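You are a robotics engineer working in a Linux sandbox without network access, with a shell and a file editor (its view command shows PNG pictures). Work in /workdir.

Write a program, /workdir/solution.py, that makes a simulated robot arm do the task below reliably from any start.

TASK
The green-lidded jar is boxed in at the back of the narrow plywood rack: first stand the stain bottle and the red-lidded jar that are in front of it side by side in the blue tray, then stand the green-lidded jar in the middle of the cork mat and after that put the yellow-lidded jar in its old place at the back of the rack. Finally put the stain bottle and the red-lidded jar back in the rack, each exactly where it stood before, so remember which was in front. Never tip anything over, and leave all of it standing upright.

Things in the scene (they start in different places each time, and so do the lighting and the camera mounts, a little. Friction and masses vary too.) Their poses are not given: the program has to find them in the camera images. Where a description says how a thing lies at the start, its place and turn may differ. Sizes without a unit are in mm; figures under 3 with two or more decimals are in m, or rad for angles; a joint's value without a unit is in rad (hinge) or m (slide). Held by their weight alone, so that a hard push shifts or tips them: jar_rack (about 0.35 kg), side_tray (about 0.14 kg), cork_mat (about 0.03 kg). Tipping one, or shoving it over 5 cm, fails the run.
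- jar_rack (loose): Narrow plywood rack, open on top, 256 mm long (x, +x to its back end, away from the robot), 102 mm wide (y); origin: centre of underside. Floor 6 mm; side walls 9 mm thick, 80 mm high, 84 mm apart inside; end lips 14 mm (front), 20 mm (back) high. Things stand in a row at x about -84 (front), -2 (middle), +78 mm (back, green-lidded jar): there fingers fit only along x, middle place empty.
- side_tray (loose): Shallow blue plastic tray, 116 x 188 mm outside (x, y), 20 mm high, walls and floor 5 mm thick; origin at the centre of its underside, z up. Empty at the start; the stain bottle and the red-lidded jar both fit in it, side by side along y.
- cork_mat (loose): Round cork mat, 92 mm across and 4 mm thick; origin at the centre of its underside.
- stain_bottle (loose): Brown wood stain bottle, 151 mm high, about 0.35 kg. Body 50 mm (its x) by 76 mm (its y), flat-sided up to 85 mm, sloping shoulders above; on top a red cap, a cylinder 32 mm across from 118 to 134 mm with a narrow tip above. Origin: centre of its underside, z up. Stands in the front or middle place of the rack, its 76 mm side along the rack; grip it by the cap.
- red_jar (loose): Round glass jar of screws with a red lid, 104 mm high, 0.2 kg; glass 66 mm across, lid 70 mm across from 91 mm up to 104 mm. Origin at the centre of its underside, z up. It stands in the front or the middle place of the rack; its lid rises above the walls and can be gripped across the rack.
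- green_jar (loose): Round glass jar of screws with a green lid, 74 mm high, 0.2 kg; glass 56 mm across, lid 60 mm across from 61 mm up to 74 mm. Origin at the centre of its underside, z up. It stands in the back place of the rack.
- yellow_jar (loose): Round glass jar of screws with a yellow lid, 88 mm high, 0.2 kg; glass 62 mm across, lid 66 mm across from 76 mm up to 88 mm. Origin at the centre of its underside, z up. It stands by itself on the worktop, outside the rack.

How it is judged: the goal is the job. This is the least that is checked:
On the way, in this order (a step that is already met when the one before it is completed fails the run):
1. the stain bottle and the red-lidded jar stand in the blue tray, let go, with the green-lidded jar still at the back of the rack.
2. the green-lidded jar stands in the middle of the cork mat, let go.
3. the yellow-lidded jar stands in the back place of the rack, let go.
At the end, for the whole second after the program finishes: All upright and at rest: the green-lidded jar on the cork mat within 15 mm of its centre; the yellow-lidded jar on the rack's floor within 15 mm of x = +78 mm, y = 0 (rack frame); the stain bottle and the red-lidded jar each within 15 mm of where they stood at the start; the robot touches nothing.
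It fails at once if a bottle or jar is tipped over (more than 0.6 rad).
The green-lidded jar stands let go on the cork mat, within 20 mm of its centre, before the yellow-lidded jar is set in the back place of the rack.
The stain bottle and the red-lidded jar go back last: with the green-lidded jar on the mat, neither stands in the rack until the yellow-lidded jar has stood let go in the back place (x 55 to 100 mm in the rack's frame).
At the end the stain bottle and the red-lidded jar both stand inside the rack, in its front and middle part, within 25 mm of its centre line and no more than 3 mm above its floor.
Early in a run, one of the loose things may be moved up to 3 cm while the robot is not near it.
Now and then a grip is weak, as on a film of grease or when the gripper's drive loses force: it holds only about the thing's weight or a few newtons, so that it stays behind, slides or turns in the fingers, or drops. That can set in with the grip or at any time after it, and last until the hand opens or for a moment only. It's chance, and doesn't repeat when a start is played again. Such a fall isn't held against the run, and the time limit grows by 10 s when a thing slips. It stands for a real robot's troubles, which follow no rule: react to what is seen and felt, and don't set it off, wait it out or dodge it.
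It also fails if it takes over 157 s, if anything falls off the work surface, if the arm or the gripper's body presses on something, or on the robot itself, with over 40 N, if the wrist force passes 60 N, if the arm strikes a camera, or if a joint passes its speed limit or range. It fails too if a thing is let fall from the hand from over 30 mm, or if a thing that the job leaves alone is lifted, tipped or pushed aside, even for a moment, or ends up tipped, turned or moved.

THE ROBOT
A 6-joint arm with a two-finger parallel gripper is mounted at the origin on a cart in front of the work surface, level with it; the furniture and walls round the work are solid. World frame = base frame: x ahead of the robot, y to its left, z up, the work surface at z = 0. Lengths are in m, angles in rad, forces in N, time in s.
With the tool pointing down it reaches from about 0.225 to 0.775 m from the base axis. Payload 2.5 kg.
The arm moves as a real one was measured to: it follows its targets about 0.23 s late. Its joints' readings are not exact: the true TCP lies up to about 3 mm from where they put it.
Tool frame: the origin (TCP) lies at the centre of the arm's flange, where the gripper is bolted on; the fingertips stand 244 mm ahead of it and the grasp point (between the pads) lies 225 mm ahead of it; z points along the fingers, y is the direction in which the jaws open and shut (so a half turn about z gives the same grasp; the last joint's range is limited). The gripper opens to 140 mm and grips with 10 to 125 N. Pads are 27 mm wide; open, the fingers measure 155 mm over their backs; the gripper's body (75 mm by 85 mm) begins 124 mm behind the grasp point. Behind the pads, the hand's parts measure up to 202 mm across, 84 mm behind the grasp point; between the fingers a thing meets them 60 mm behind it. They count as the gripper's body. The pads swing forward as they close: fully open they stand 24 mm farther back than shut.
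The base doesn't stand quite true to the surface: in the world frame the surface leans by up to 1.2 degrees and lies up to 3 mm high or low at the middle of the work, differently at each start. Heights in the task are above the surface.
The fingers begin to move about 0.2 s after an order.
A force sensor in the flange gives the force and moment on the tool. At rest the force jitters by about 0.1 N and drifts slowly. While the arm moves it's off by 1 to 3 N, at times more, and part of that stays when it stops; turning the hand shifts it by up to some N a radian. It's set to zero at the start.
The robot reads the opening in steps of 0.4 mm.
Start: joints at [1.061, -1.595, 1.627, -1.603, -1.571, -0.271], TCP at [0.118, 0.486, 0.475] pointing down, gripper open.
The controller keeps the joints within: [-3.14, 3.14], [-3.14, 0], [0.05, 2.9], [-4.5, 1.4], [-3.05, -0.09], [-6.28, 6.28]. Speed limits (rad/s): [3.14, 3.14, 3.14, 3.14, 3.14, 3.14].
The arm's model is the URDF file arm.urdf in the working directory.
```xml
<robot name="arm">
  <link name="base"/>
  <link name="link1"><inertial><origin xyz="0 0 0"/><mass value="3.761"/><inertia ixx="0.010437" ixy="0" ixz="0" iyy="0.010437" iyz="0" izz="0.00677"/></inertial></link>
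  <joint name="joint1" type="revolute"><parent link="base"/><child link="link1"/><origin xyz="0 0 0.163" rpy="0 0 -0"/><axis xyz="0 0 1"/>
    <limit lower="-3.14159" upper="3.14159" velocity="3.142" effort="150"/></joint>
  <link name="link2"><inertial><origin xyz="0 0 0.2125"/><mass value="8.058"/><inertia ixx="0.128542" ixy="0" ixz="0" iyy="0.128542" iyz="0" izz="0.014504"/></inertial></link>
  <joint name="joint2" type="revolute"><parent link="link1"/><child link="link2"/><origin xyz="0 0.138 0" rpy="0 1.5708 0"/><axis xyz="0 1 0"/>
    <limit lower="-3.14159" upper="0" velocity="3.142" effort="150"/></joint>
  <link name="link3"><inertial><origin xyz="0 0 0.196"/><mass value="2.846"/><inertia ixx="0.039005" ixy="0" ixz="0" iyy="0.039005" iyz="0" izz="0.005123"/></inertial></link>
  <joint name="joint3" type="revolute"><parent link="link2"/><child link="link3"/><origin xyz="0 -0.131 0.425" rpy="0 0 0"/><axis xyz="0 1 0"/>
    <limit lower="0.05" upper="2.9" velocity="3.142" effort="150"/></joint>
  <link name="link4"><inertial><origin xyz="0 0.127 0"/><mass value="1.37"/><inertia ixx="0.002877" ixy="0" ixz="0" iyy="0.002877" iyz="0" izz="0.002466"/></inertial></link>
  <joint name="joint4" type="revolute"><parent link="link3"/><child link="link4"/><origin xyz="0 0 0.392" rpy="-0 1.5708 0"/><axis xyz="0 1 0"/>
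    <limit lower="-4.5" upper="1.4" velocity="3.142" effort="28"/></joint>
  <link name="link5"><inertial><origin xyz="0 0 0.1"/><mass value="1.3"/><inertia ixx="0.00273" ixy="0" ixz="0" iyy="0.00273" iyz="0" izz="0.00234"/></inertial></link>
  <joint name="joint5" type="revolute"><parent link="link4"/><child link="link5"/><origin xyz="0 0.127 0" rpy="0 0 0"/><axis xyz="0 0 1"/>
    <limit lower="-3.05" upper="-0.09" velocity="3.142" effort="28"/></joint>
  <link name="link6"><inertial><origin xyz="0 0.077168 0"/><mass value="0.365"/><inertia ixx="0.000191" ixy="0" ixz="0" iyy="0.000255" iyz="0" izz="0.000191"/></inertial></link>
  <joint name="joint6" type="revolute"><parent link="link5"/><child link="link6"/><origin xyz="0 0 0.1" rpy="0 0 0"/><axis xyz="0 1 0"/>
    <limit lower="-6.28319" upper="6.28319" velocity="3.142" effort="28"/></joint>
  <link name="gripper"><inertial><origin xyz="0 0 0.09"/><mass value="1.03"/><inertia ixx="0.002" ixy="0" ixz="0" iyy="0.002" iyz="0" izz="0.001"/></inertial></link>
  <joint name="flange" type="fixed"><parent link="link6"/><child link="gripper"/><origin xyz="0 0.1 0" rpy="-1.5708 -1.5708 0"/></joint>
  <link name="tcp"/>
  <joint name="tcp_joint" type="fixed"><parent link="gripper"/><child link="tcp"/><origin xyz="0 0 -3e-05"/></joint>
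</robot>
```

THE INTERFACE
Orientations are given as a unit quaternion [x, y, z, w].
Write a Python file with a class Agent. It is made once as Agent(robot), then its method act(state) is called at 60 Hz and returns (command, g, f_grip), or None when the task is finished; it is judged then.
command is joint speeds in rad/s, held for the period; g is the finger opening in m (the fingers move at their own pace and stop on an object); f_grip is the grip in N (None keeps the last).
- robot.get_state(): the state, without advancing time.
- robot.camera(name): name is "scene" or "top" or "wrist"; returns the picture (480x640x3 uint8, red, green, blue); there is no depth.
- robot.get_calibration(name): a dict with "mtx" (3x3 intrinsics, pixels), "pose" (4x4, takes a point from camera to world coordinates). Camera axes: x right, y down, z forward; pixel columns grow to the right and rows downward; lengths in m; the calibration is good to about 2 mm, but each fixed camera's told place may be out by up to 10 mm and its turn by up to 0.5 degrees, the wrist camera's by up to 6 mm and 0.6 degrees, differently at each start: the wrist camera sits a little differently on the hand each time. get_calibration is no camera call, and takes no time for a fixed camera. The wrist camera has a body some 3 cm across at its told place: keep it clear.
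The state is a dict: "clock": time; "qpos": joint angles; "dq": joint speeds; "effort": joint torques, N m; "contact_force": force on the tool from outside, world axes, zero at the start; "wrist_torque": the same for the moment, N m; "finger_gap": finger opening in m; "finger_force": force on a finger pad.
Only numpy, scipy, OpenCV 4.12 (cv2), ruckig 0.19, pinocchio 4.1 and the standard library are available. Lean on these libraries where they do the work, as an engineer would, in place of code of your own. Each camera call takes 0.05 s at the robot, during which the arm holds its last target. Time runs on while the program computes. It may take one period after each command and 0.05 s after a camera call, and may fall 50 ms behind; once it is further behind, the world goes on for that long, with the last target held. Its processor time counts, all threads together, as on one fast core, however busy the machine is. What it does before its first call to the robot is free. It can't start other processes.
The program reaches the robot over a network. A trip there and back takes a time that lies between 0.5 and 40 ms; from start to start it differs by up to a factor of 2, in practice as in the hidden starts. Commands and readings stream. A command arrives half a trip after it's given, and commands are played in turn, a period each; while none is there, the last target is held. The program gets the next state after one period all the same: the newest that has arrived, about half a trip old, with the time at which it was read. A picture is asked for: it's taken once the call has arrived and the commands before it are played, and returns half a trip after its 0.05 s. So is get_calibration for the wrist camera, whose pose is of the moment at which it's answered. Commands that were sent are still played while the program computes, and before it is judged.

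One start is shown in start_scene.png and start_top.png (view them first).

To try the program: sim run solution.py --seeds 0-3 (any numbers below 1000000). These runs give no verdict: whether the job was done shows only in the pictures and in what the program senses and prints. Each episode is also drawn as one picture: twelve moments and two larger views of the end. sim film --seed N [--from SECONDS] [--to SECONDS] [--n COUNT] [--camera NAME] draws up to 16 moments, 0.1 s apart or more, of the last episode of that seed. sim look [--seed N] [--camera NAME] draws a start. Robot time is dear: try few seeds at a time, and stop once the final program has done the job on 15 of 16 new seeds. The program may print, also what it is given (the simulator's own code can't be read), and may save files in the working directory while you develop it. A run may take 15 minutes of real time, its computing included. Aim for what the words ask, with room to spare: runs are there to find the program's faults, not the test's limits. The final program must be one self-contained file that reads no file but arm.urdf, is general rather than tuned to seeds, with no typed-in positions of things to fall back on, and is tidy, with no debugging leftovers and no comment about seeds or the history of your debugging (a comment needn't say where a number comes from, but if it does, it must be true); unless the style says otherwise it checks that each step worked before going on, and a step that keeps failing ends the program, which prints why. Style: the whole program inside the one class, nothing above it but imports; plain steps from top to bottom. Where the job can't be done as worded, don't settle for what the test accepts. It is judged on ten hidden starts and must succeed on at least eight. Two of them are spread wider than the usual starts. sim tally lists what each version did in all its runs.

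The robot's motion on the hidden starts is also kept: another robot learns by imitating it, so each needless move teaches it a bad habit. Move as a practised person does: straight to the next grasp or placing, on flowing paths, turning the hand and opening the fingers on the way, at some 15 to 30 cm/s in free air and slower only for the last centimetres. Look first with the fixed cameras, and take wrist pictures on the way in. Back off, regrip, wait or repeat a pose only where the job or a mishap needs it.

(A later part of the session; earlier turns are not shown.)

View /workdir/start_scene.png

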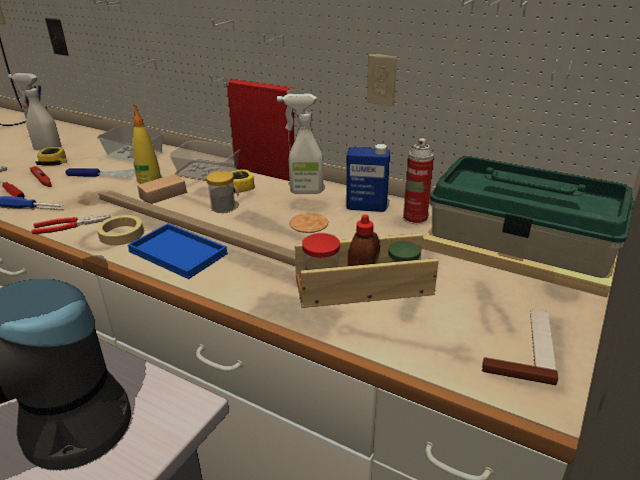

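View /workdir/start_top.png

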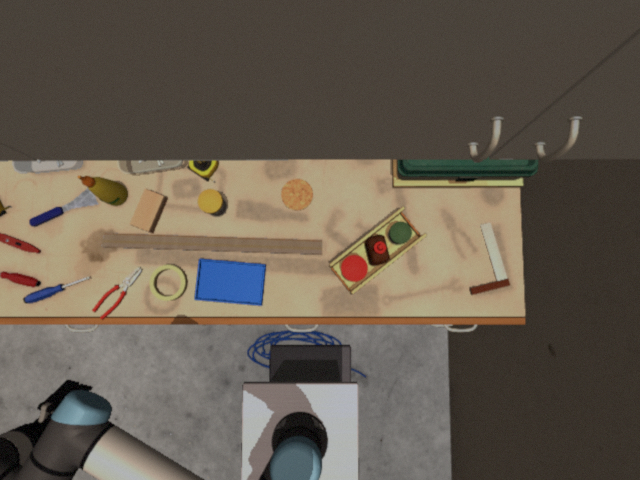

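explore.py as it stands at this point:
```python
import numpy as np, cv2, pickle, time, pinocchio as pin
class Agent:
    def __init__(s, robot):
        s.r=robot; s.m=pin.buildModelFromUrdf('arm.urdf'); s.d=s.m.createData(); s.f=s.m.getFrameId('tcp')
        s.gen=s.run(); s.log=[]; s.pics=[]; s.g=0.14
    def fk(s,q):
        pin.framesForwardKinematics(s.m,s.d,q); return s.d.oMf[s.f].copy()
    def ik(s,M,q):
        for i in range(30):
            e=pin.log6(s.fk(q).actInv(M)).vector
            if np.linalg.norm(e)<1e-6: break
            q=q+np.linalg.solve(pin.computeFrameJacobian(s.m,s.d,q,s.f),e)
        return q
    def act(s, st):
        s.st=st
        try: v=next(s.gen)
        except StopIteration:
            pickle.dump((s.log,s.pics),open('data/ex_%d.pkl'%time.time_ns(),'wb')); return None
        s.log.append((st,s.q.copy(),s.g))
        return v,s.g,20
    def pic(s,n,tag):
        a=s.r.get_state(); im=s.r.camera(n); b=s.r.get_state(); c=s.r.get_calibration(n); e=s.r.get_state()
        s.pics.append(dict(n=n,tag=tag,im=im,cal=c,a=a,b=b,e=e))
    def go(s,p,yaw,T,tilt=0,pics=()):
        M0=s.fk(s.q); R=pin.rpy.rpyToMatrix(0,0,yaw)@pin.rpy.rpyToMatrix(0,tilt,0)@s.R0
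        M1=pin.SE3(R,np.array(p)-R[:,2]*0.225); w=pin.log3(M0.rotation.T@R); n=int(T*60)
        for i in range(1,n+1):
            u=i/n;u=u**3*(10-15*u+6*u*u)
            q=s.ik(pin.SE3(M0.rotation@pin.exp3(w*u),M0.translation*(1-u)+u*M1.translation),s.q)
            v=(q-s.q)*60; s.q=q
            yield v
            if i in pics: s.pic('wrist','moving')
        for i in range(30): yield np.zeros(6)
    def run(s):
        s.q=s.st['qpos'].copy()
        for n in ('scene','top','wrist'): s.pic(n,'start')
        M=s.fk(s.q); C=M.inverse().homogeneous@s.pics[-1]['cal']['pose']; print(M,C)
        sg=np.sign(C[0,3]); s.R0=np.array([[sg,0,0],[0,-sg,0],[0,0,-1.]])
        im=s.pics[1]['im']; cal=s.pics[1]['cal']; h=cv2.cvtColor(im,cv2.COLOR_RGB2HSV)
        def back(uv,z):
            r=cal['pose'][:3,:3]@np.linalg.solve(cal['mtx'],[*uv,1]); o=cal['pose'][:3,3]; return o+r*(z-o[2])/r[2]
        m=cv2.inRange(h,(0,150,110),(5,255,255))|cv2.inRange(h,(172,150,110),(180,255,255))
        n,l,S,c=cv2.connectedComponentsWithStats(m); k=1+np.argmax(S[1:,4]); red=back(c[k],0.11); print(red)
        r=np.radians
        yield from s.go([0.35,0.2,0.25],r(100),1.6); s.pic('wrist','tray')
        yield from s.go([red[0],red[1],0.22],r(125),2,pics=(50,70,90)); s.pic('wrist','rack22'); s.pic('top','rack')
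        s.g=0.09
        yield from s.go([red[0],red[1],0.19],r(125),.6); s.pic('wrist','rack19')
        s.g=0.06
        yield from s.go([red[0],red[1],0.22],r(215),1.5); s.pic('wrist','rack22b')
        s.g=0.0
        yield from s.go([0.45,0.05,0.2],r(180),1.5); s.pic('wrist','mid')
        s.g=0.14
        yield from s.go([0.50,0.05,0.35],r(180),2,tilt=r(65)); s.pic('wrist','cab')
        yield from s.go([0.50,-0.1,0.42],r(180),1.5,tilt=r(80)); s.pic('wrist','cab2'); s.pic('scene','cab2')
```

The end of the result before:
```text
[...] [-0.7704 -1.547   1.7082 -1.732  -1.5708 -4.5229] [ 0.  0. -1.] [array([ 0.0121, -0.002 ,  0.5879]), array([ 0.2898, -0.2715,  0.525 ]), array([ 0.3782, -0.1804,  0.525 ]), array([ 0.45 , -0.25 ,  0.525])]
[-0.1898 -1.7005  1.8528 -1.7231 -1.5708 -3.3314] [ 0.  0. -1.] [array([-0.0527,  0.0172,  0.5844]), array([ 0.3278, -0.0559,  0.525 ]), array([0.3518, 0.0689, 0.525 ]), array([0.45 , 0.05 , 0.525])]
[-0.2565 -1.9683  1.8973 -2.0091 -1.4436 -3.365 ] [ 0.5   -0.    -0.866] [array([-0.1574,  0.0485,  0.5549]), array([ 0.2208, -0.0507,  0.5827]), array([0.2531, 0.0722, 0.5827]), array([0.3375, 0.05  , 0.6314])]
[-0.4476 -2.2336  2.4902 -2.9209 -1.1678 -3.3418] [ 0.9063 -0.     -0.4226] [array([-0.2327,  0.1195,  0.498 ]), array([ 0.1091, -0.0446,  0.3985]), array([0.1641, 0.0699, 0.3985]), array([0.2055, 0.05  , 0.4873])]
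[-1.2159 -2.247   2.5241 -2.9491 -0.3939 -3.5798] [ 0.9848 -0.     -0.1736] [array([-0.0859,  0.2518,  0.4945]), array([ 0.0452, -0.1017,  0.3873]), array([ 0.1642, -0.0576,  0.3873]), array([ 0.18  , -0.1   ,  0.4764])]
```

```bash
cd /workdir; python - <<'E'
s=open('explore.py').read()
s=s.replace("R=pin.rpy.rpyToMatrix(0,0,yaw)@pin.rpy.rpyToMatrix(0,tilt,0)@s.R0","R=pin.rpy.rpyToMatrix(0,-tilt,0)@pin.rpy.rpyToMatrix(0,0,yaw)@s.R0")
s=s[:s.index("        yield from s.go([0.50,0.05,0.35]")]+"""        yield from s.go([0.46,0.1,0.42],r(90),2,tilt=r(55)); s.pic('wrist','cab')
        yield from s.go([0.46,0.1,0.56],r(90),1.5,tilt=r(75)); s.pic('wrist','cab2'); s.pic('scene','cab2')
"""
open('explore.py','w').write(s)
E
sim run explore.py --seeds 1
cat > v.py <<'E'
import pickle,glob,cv2,numpy as np
log,P=pickle.load(open(sorted(glob.glob('data/ex_*'))[-1],'rb'))
im=[p['im'] for p in P[3:]]
while len(im)%3: im.append(im[0]*0)
cv2.imwrite('m1.png',np.vstack([np.hstack(im[i:i+3]) for i in range(0,len(im),3)])[...,::-1])
for p in P: print(p['n'],p['tag'],p['a']['clock'],p['b']['clock'],p['e']['clock'])
E
python v.py
```

View /workdir/m1.png

```text
seed 1: ran (16.27 s)
  peaks (forces smoothed over 0.04 s; joint_speed as a share of its limit): {'wrist_N': 1.54, 'joint_speed': 0.58}
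  printed:
      R =
        0.236541     0.971621  -5.4913e-06
        0.971621    -0.236541 -8.84624e-09
    -1.30751e-06 -5.33337e-06           -1
      p = 0.118263 0.485827 0.475083
     [[ 3.21682185e-04 -9.69950757e-01 -2.43301101e-01  8.14514895e-02]
     [ 9.99999922e-01  3.67608335e-04 -1.43360728e-04 -1.94711781e-02]
     [ 2.28492360e-04 -2.43301036e-01  9.69950800e-01  1.95585498e-02]
     [ 0.00000000e+00  0.00000000e+00  0.00000000e+00  1.00000000e+00]]
    [ 0.50924731 -0.33825751  0.11      ]
seed 1 drawn, picture: /workdir/pics/film_13_1.png
1 run
scene start 0.0 0.05 0.05
top start 0.05 0.1 0.1
wrist start 0.1 0.15 0.15
wrist tray 2.25 2.3 2.3083
wrist moving 3.1417 3.1917 3.1917
wrist moving 3.525 3.575 3.575
wrist moving 3.9083 3.9583 3.9583
wrist rack22 4.9583 5.0083 5.0083
top rack 5.0083 5.0583 5.0583
wrist rack19 6.1583 6.2167 6.2167
wrist rack22b 8.2167 8.2667 8.2667
wrist mid 10.2667 10.3167 10.3167
wrist cab 12.8167 12.8667 12.8667
wrist cab2 14.8667 14.9167 14.9167
scene cab2 14.9167 14.975 14.975
```

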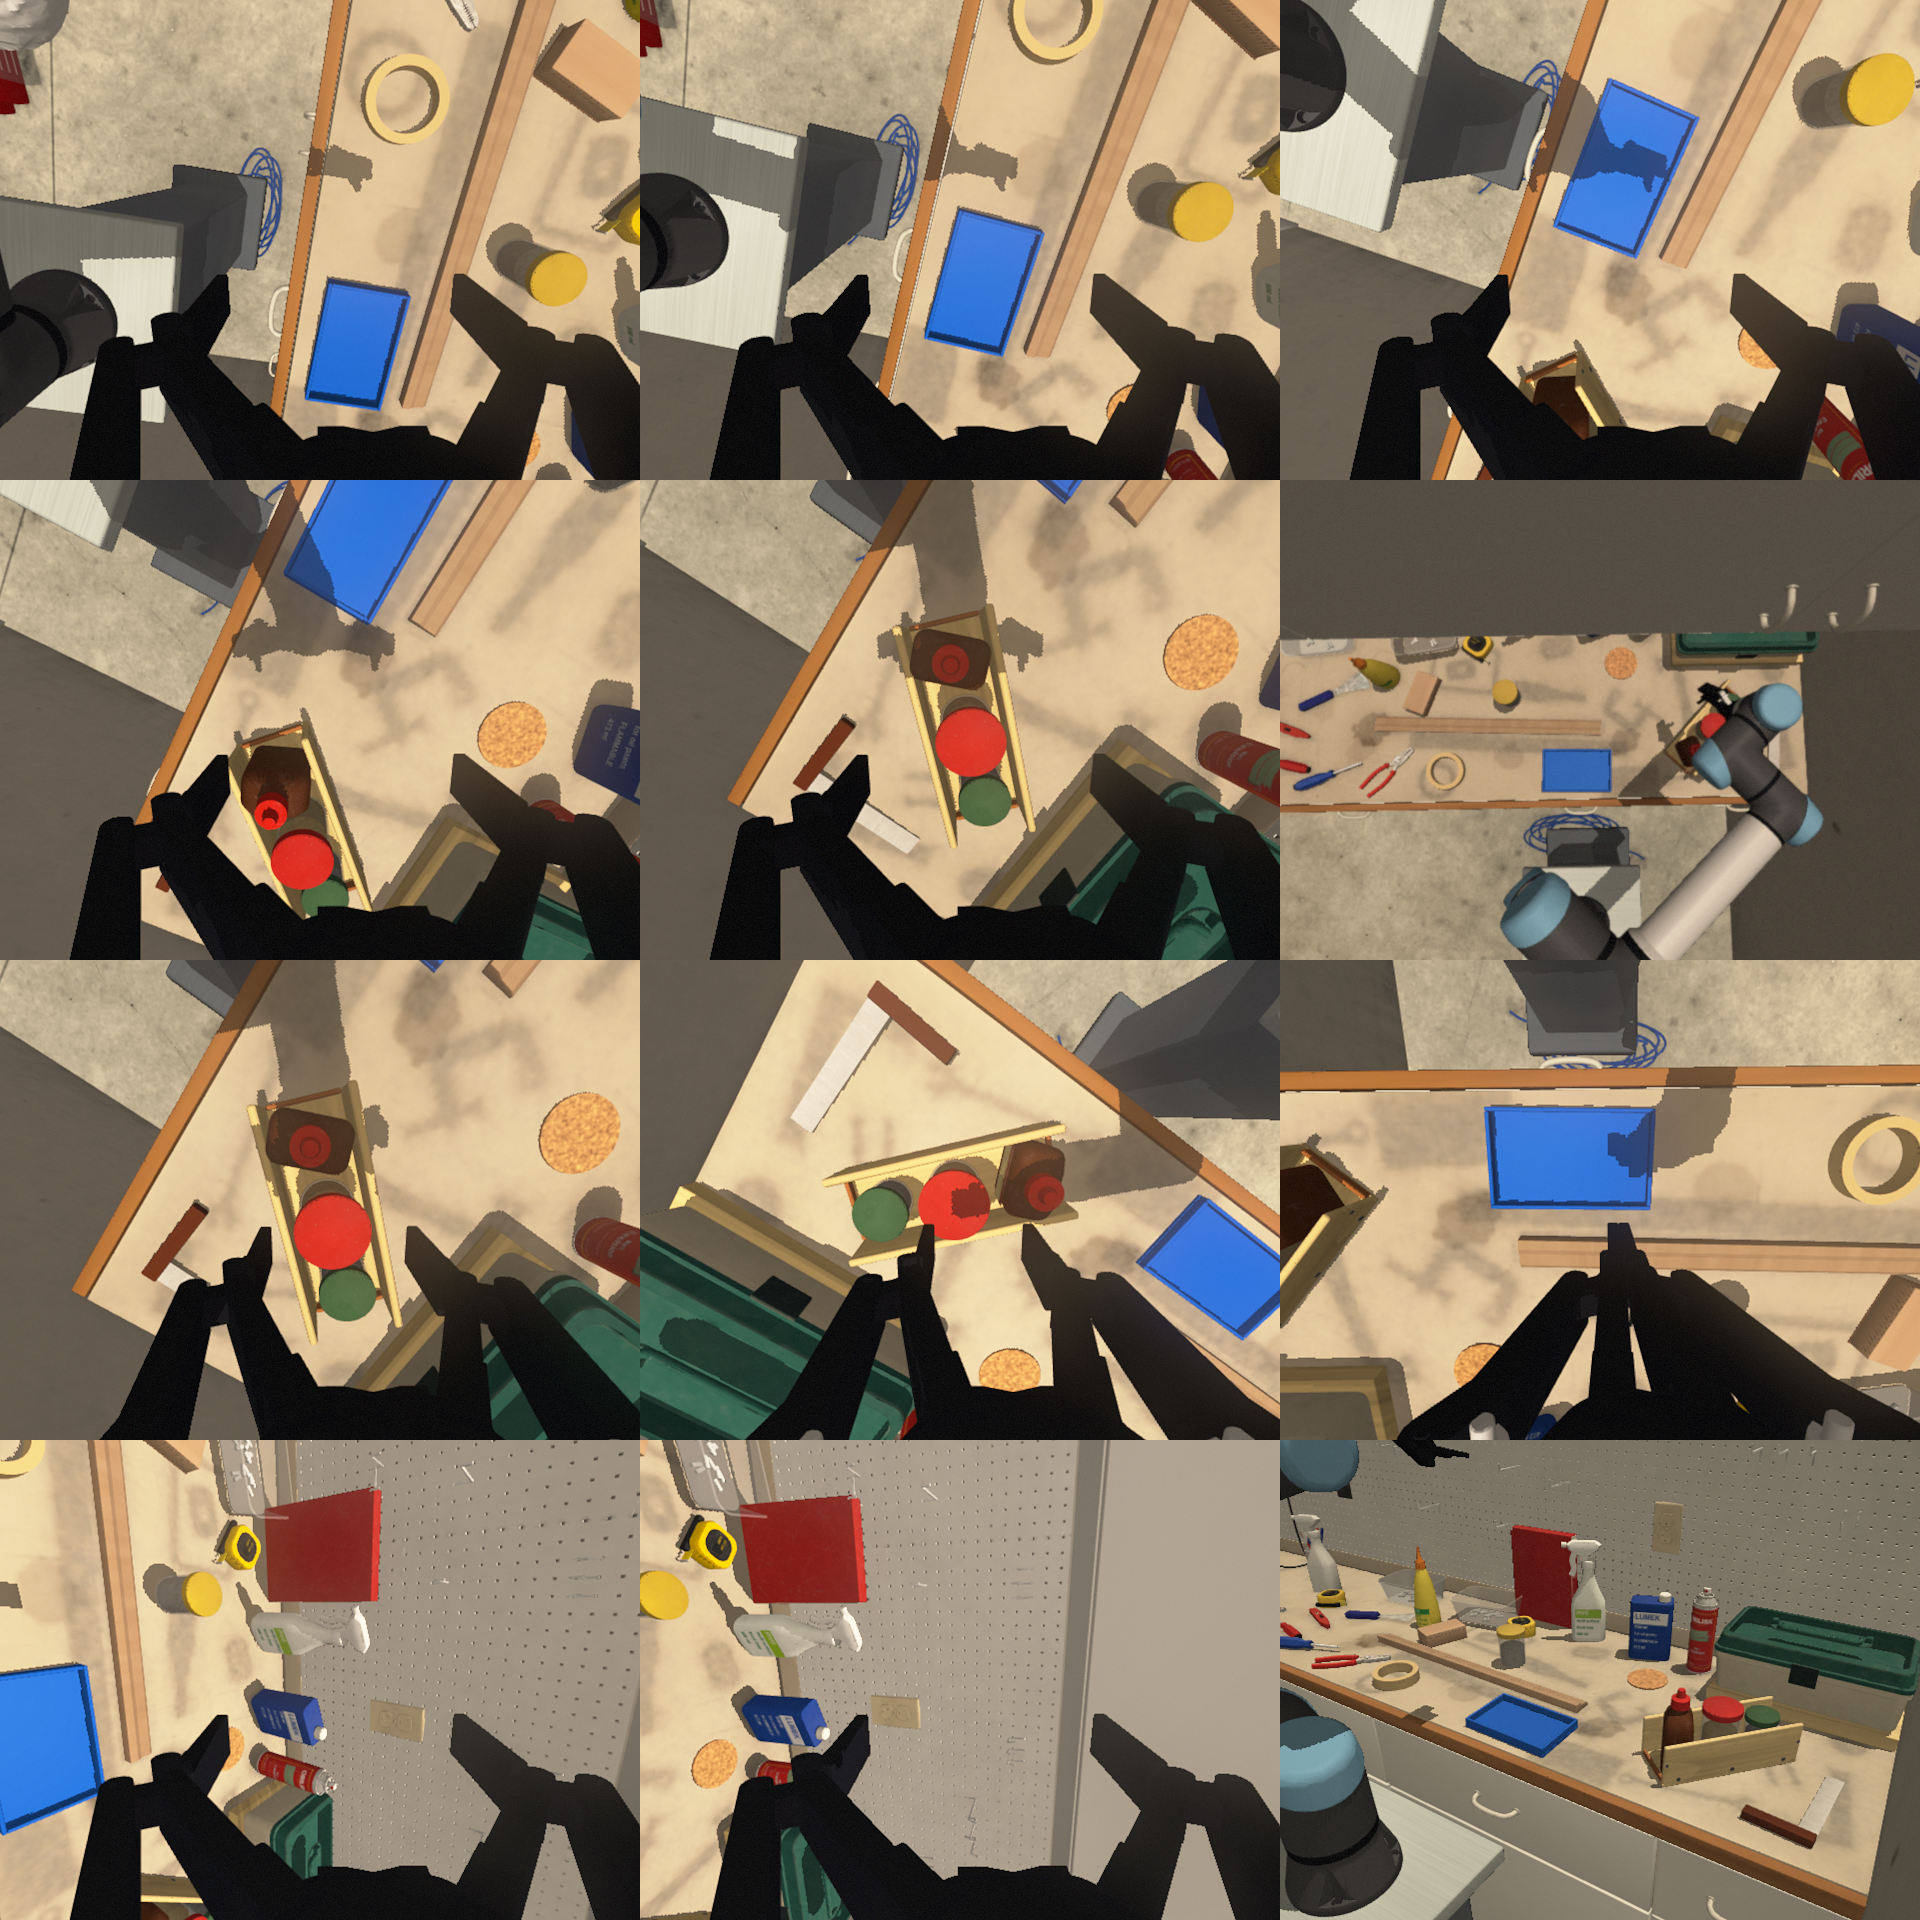

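```bash
cd /workdir; cat > v2.py <<'E'
import pickle,glob,cv2,numpy as np
np.set_printoptions(precision=4,suppress=True,linewidth=150)
log,P=pickle.load(open(sorted(glob.glob('data/ex_*'))[-1],'rb'))
T={(p['n'],p['tag']):p for p in P}
def ray(p,uv):
    c=p['cal'];return c['pose'][:3,3],c['pose'][:3,:3]@np.linalg.solve(c['mtx'],[*uv,1])
def tri(a,b,ax=[0,2]):
    t=np.linalg.lstsq(np.c_[a[1][ax],-b[1][ax]],(b[0]-a[0])[ax],rcond=None)[0];return a[0]+t[0]*a[1]
top=ray(T['top','rack'],(320,152))
for u in (424,440,455): print('cab',tri(ray(T['wrist','cab2'],(u,200)),top))
for n,a,b in [('spray',(362,190),(212,190)),('book',(378,160),(224,160)),('bluecan',(320,293),(180,293))]:
    print(n,tri(ray(T['wrist','cab'],a),ray(T['wrist','cab2'],b),[0,1,2]))
def back(p,uv,z):
    o,r=ray(p,uv);return o+r*(z-o[2])/r[2]
for n,uv in dict(spray=(255,190),blue=(255,270),red=(262,320),book=(268,160),tape=(220,115)).items(): print(n,back(T['wrist','cab'],uv,0))
def rect(p,z,c,res=0.0004,h=.16):
    K=p['cal']['mtx'];M=np.linalg.inv(p['cal']['pose'])
    X,Y=np.meshgrid(c[0]+np.arange(h,-h,-res),c[1]+np.arange(h,-h,-res),indexing='ij');Q=np.stack([X,Y,X*0+z],-1)@M[:3,:3].T+M[:3,3]
    uv=Q@K.T;uv=(uv[...,:2]/uv[...,2:]).astype('f4');return cv2.remap(p['im'],uv[...,0],uv[...,1],cv2.INTER_CUBIC)
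cv2.imwrite('m1.png',np.hstack([rect(T['wrist',k],.08,(.51,-.338)) for k in('rack19','rack22b')])[...,::-1])
t=np.array([l[0]['clock'] for l in log]);q=np.array([l[0]['qpos'] for l in log]);c=np.array([l[1] for l in log])
from scipy.optimize import least_squares
from scipy.signal import lfilter
tt=np.arange(0,t[-1],.001)
def model(x,j):
    u=np.interp(tt-x[0],t+1/60,c[:,j])-c[0,j]
    for tau in x[1:]:
        a=np.exp(-.001/max(tau,1e-4));u=lfilter([1-a],[1,-a],u)
    return np.interp(t,tt,u)+c[0,j]-q[:,j]
for j in range(6):
    r=least_squares(model,[.1,.08,.04],args=(j,),diff_step=1e-2);print(j,r.x,np.abs(r.fun).max(),(c[-1]-q[-1])[j])
g=np.array([(l[0]['clock'],l[2],l[0]['finger_gap'],l[0]['finger_force'],*l[0]['contact_force']) for l in log]);print(g[(t>8.2)&(t<11.7)][::6])
E
python v2.py
```

View /workdir/m1.png

```text
cab [0.616  0.1385 0.6122]
cab [0.6118 0.1395 0.6271]
cab [0.608  0.1404 0.6405]
spray [0.8098 0.1249 0.2502]
book [0.8163 0.1756 0.2747]
bluecan [ 0.783  -0.0739  0.1814]
spray [0.8015 0.1116 0.    ]
blue [ 0.7909 -0.0654  0.    ]
red [ 0.8064 -0.1945  0.    ]
book [0.845  0.1736 0.    ]
tape [0.72   0.2551 0.    ]
0 [0.0393 0.1152 0.0731] 0.0042367831910060105 -2.4094967761456587e-05
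1 [0.0415 0.1092 0.0768] 0.0028074122774974786 -6.580626503271958e-06
2 [0.0403 0.1144 0.073 ] 0.002499603990397059 -3.225464510903109e-05
3 [0.0388 0.1168 0.071 ] 0.0008972973472824997 -0.000249330698409711
4 [0.0396 0.1192 0.0678] 0.00018437270133131456 0.00012047882197618875
5 [0.037  0.1172 0.0728] 0.006599012198468035 4.275922231333773e-05
[[ 8.2167  0.      0.0599  0.     -2.2267  9.496  -0.2241]
 [ 8.3667  0.      0.0599  0.     -2.5763  9.1289  0.31  ]
 [ 8.4667  0.      0.0599  0.     -2.4156  8.856   0.0053]
 [ 8.5667  0.      0.0375  0.     -2.4978  8.3456 -0.4045]
 [ 8.6667  0.      0.0128  0.     -2.9063  8.1396 -0.2246]
 [ 8.7667  0.      0.      0.     -1.2479  7.8433  0.0708]
 [ 8.8667  0.      0.      0.     -2.798   6.7914 -0.228 ]
 [ 8.9667  0.      0.      0.     -2.0097  6.7617 -0.2461]
 [ 9.0667  0.      0.      0.     -1.272   7.7444 -0.3638]
 [ 9.1667  0.      0.      0.     -1.3744  8.5725 -0.2994]
 [ 9.2667  0.      0.      0.     -0.8658  9.3001 -0.6996]
 [ 9.3667  0.      0.      0.     -0.8066  7.7502  0.0324]
 [ 9.4667  0.      0.      0.     -1.0984 10.0516 -0.6556]
 [ 9.5667  0.      0.      0.      0.0412 10.0421  0.8951]
 [ 9.6667  0.      0.      0.      0.5446  8.7415 -0.3037]
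 [ 9.7667  0.      0.      0.     -0.1183  8.8807  1.0616]
 [ 9.8667  0.      0.      0.      0.5558  8.4025 -0.0024]
 [ 9.9667  0.      0.      0.      0.0742  7.9417 -0.8769]
 [10.0667  0.      0.      0.      0.8103  8.0901 -0.0168]
 [10.1667  0.      0.      0.      0.61    7.9097  0.7549]
 [10.2667  0.14    0.      0.      0.8986  7.6473 -0.0428]
 [10.4167  0.14    0.      0.      0.7854  7.8957 -0.0347]
 [10.5167  0.14    0.      0.      0.8963  7.5755  0.2328]
 [10.6167  0.14    0.0223  0.      1.2699  7.7906 -0.4647]
 [10.7167  0.14    0.0475  0.      0.2906  7.2024  0.2276]
 [10.8167  0.14    0.0722  0.     -0.0443  8.5609 -0.1892]
 [10.9167  0.14    0.0974  0.      1.0713  7.9331  0.4821]
 [11.0167  0.14    0.1225  0.      0.1952  6.8901  0.6182]
 [11.1167  0.14    0.1396  0.      1.1801  6.3549  0.945 ]
 [11.2167  0.14    0.14    0.      0.6118  6.967   1.1465]
 [11.3167  0.14    0.14    0.      0.3477  8.6719  1.6087]
 [11.4167  0.14    0.14    0.      1.424   5.2692 -0.4667]
 [11.5167  0.14    0.14    0.      0.1249  2.9871  1.0906]
 [11.6167  0.14    0.14    0.     -2.5197  2.8487  1.2875]]
```

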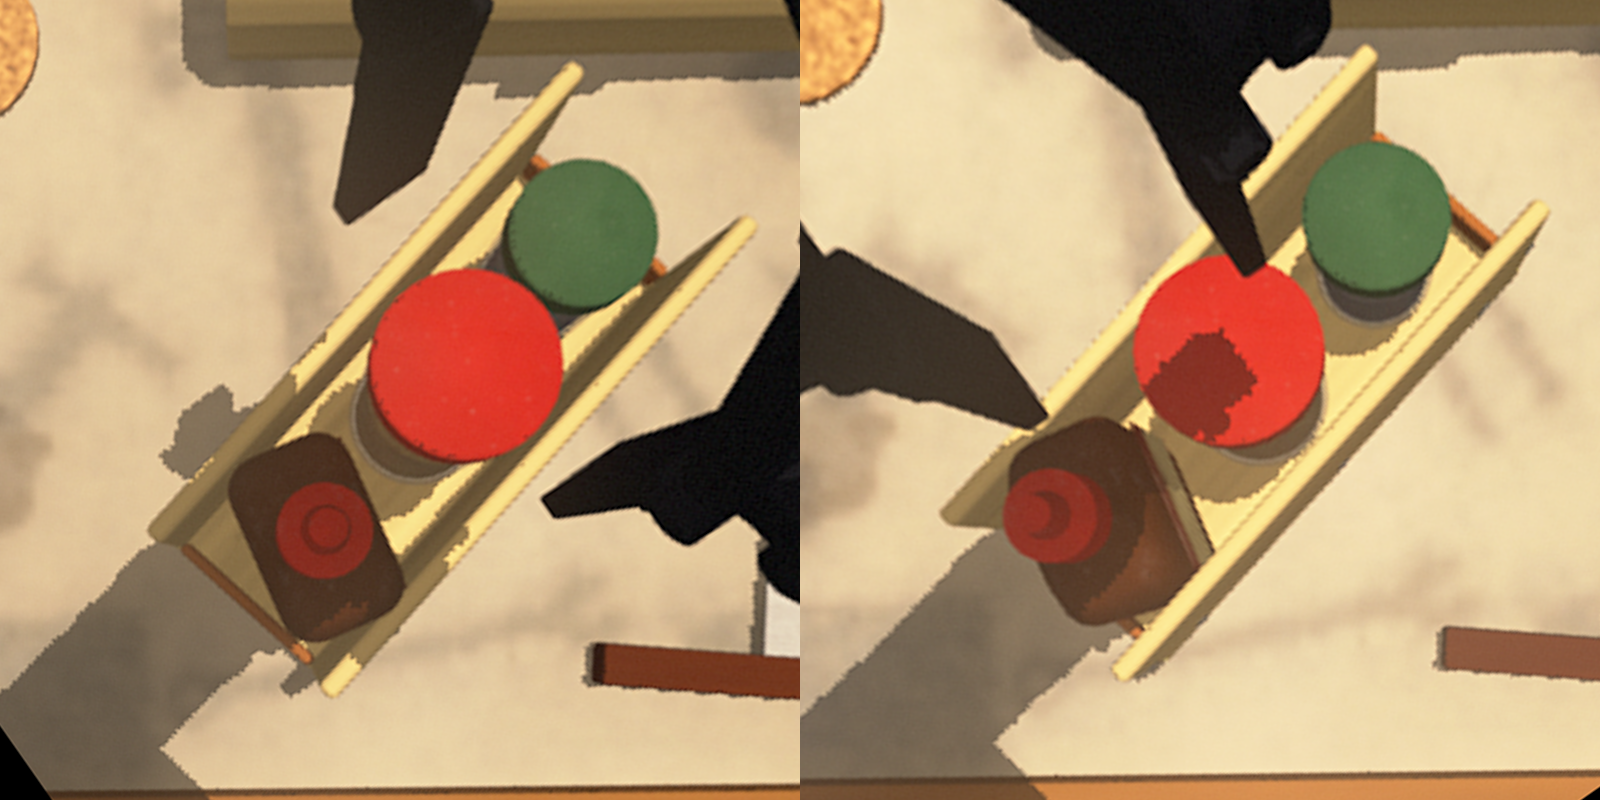

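```bash
cd /workdir; python - <<'E'
s=open('explore.py').read()
s=s.replace("; print(M,C)","").replace("; print(red)","")
s=s[:s.index("        yield from s.go([0.35,0.2,0.25]")]+"""        yield from s.go([red[0],red[1],0.21],r(125),2.8,pics=(80,110,135)); s.pic('wrist','rack')
        s.g=0.09
        yield from s.go([red[0]+.02,red[1]-.03,0.20],r(215),1.3); s.pic('wrist','rackb')
        yield from s.go([0.6,0.1,0.18],r(180),1.8,pics=(60,)); s.pic('wrist','mat'); s.pic('top','mat'); s.pic('scene','mat')
"""
open('explore.py','w').write(s)
E
sim run explore.py --seeds 2-7 | grep -v peaks
cat > v.py <<'E'
import pickle,glob,cv2,numpy as np
rows=[]
for f in sorted(glob.glob('data/ex_*'))[1:]:
    log,P=pickle.load(open(f,'rb'))
    rows.append(np.hstack([P[i]['im'] for i in (2,6,7,9)]))
    print([round(p['b']['clock']-p['a']['clock'],3) for p in P])
cv2.imwrite('m1.png',cv2.resize(np.vstack(rows)[...,::-1],None,fx=.75,fy=.75,interpolation=cv2.INTER_AREA))
E
python v.py
```

View /workdir/m1.png

```text
seed 2: ran (9.32 s)
seed 3: ran (9.31 s)
seed 4: ran (9.31 s)
seed 5: ran (9.31 s)
seed 6: ran (9.31 s)
seed 7: ran (9.31 s)
seed 2 drawn, picture: /workdir/pics/film_19_2.png
seed 3 drawn, picture: /workdir/pics/film_19_3.png
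seed 4 drawn, picture: /workdir/pics/film_19_4.png
seed 5 drawn, picture: /workdir/pics/film_19_5.png
seed 6 drawn, picture: /workdir/pics/film_19_6.png
seed 7 drawn, picture: /workdir/pics/film_19_7.png
6 run
[0.05, 0.05, 0.05, 0.05, 0.05, 0.05, 0.05, 0.05, 0.05, 0.05, 0.05, 0.05]
[0.05, 0.05, 0.05, 0.05, 0.058, 0.05, 0.05, 0.05, 0.05, 0.05, 0.05, 0.05]
[0.05, 0.05, 0.05, 0.05, 0.05, 0.05, 0.05, 0.05, 0.05, 0.05, 0.05, 0.05]
[0.05, 0.05, 0.05, 0.05, 0.05, 0.05, 0.05, 0.05, 0.05, 0.05, 0.05, 0.05]
[0.05, 0.05, 0.05, 0.05, 0.05, 0.05, 0.05, 0.05, 0.05, 0.05, 0.05, 0.05]
[0.05, 0.05, 0.05, 0.05, 0.05, 0.058, 0.05, 0.05, 0.05, 0.05, 0.05, 0.05]
```

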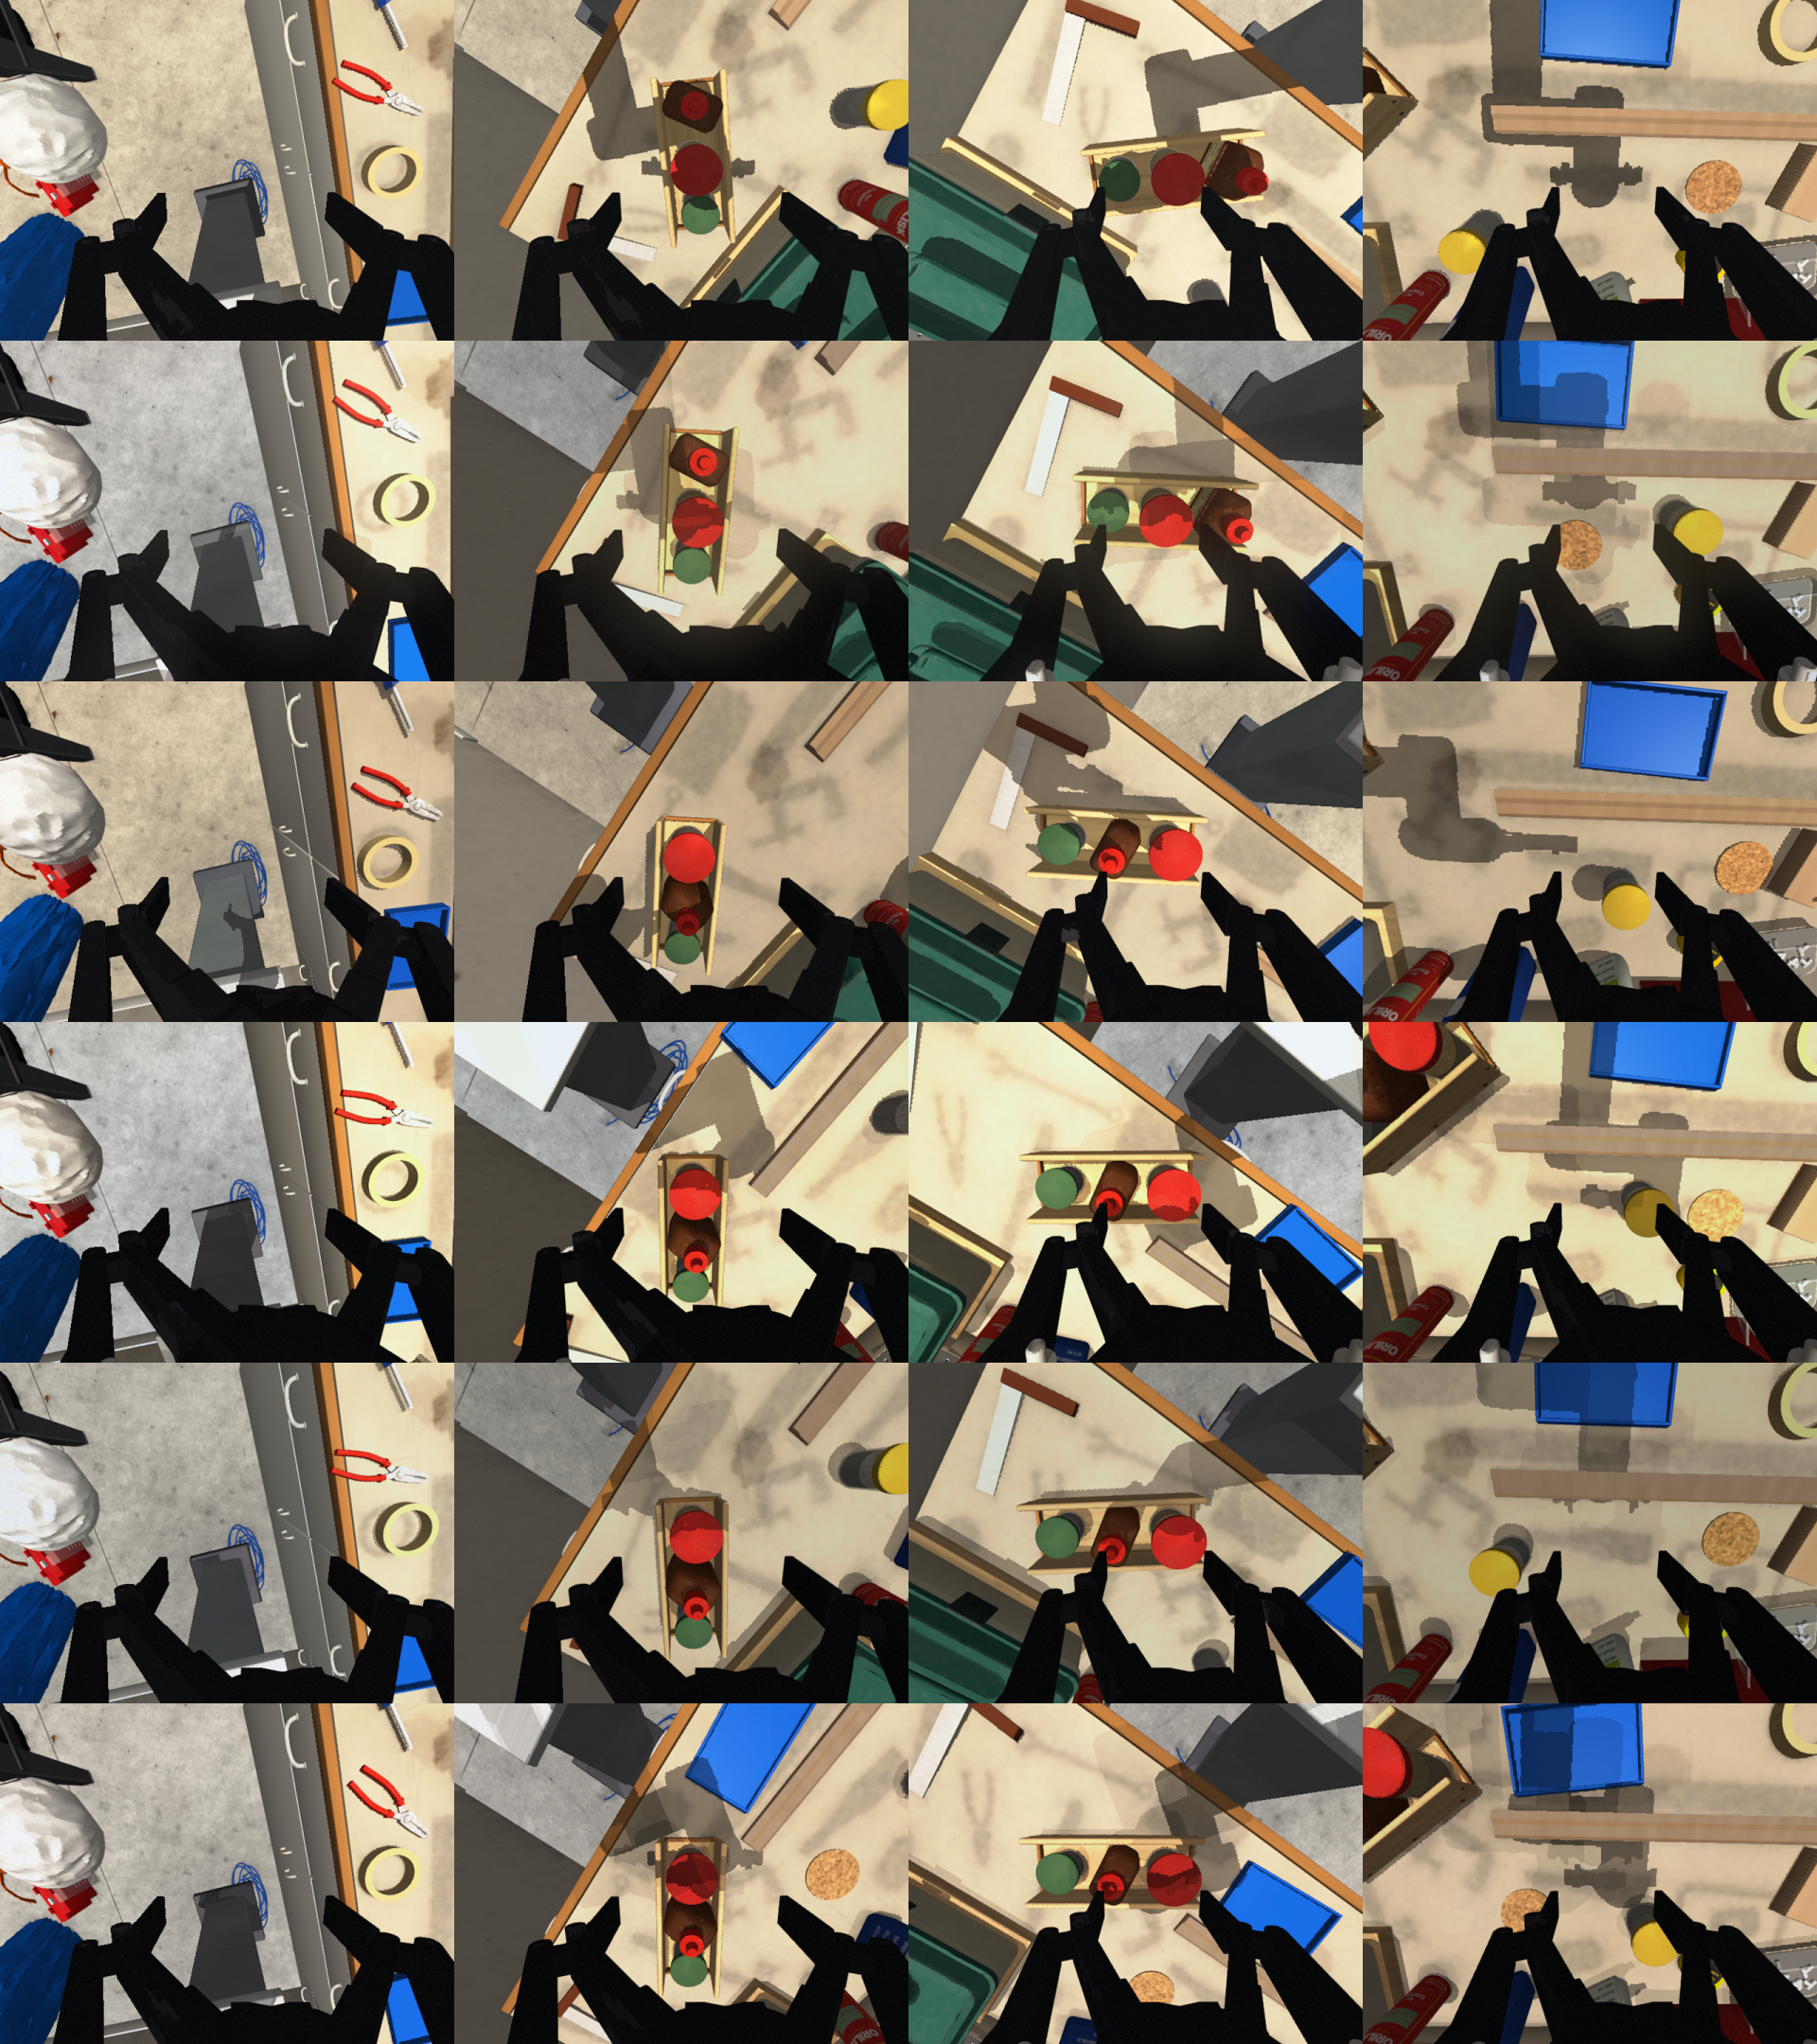

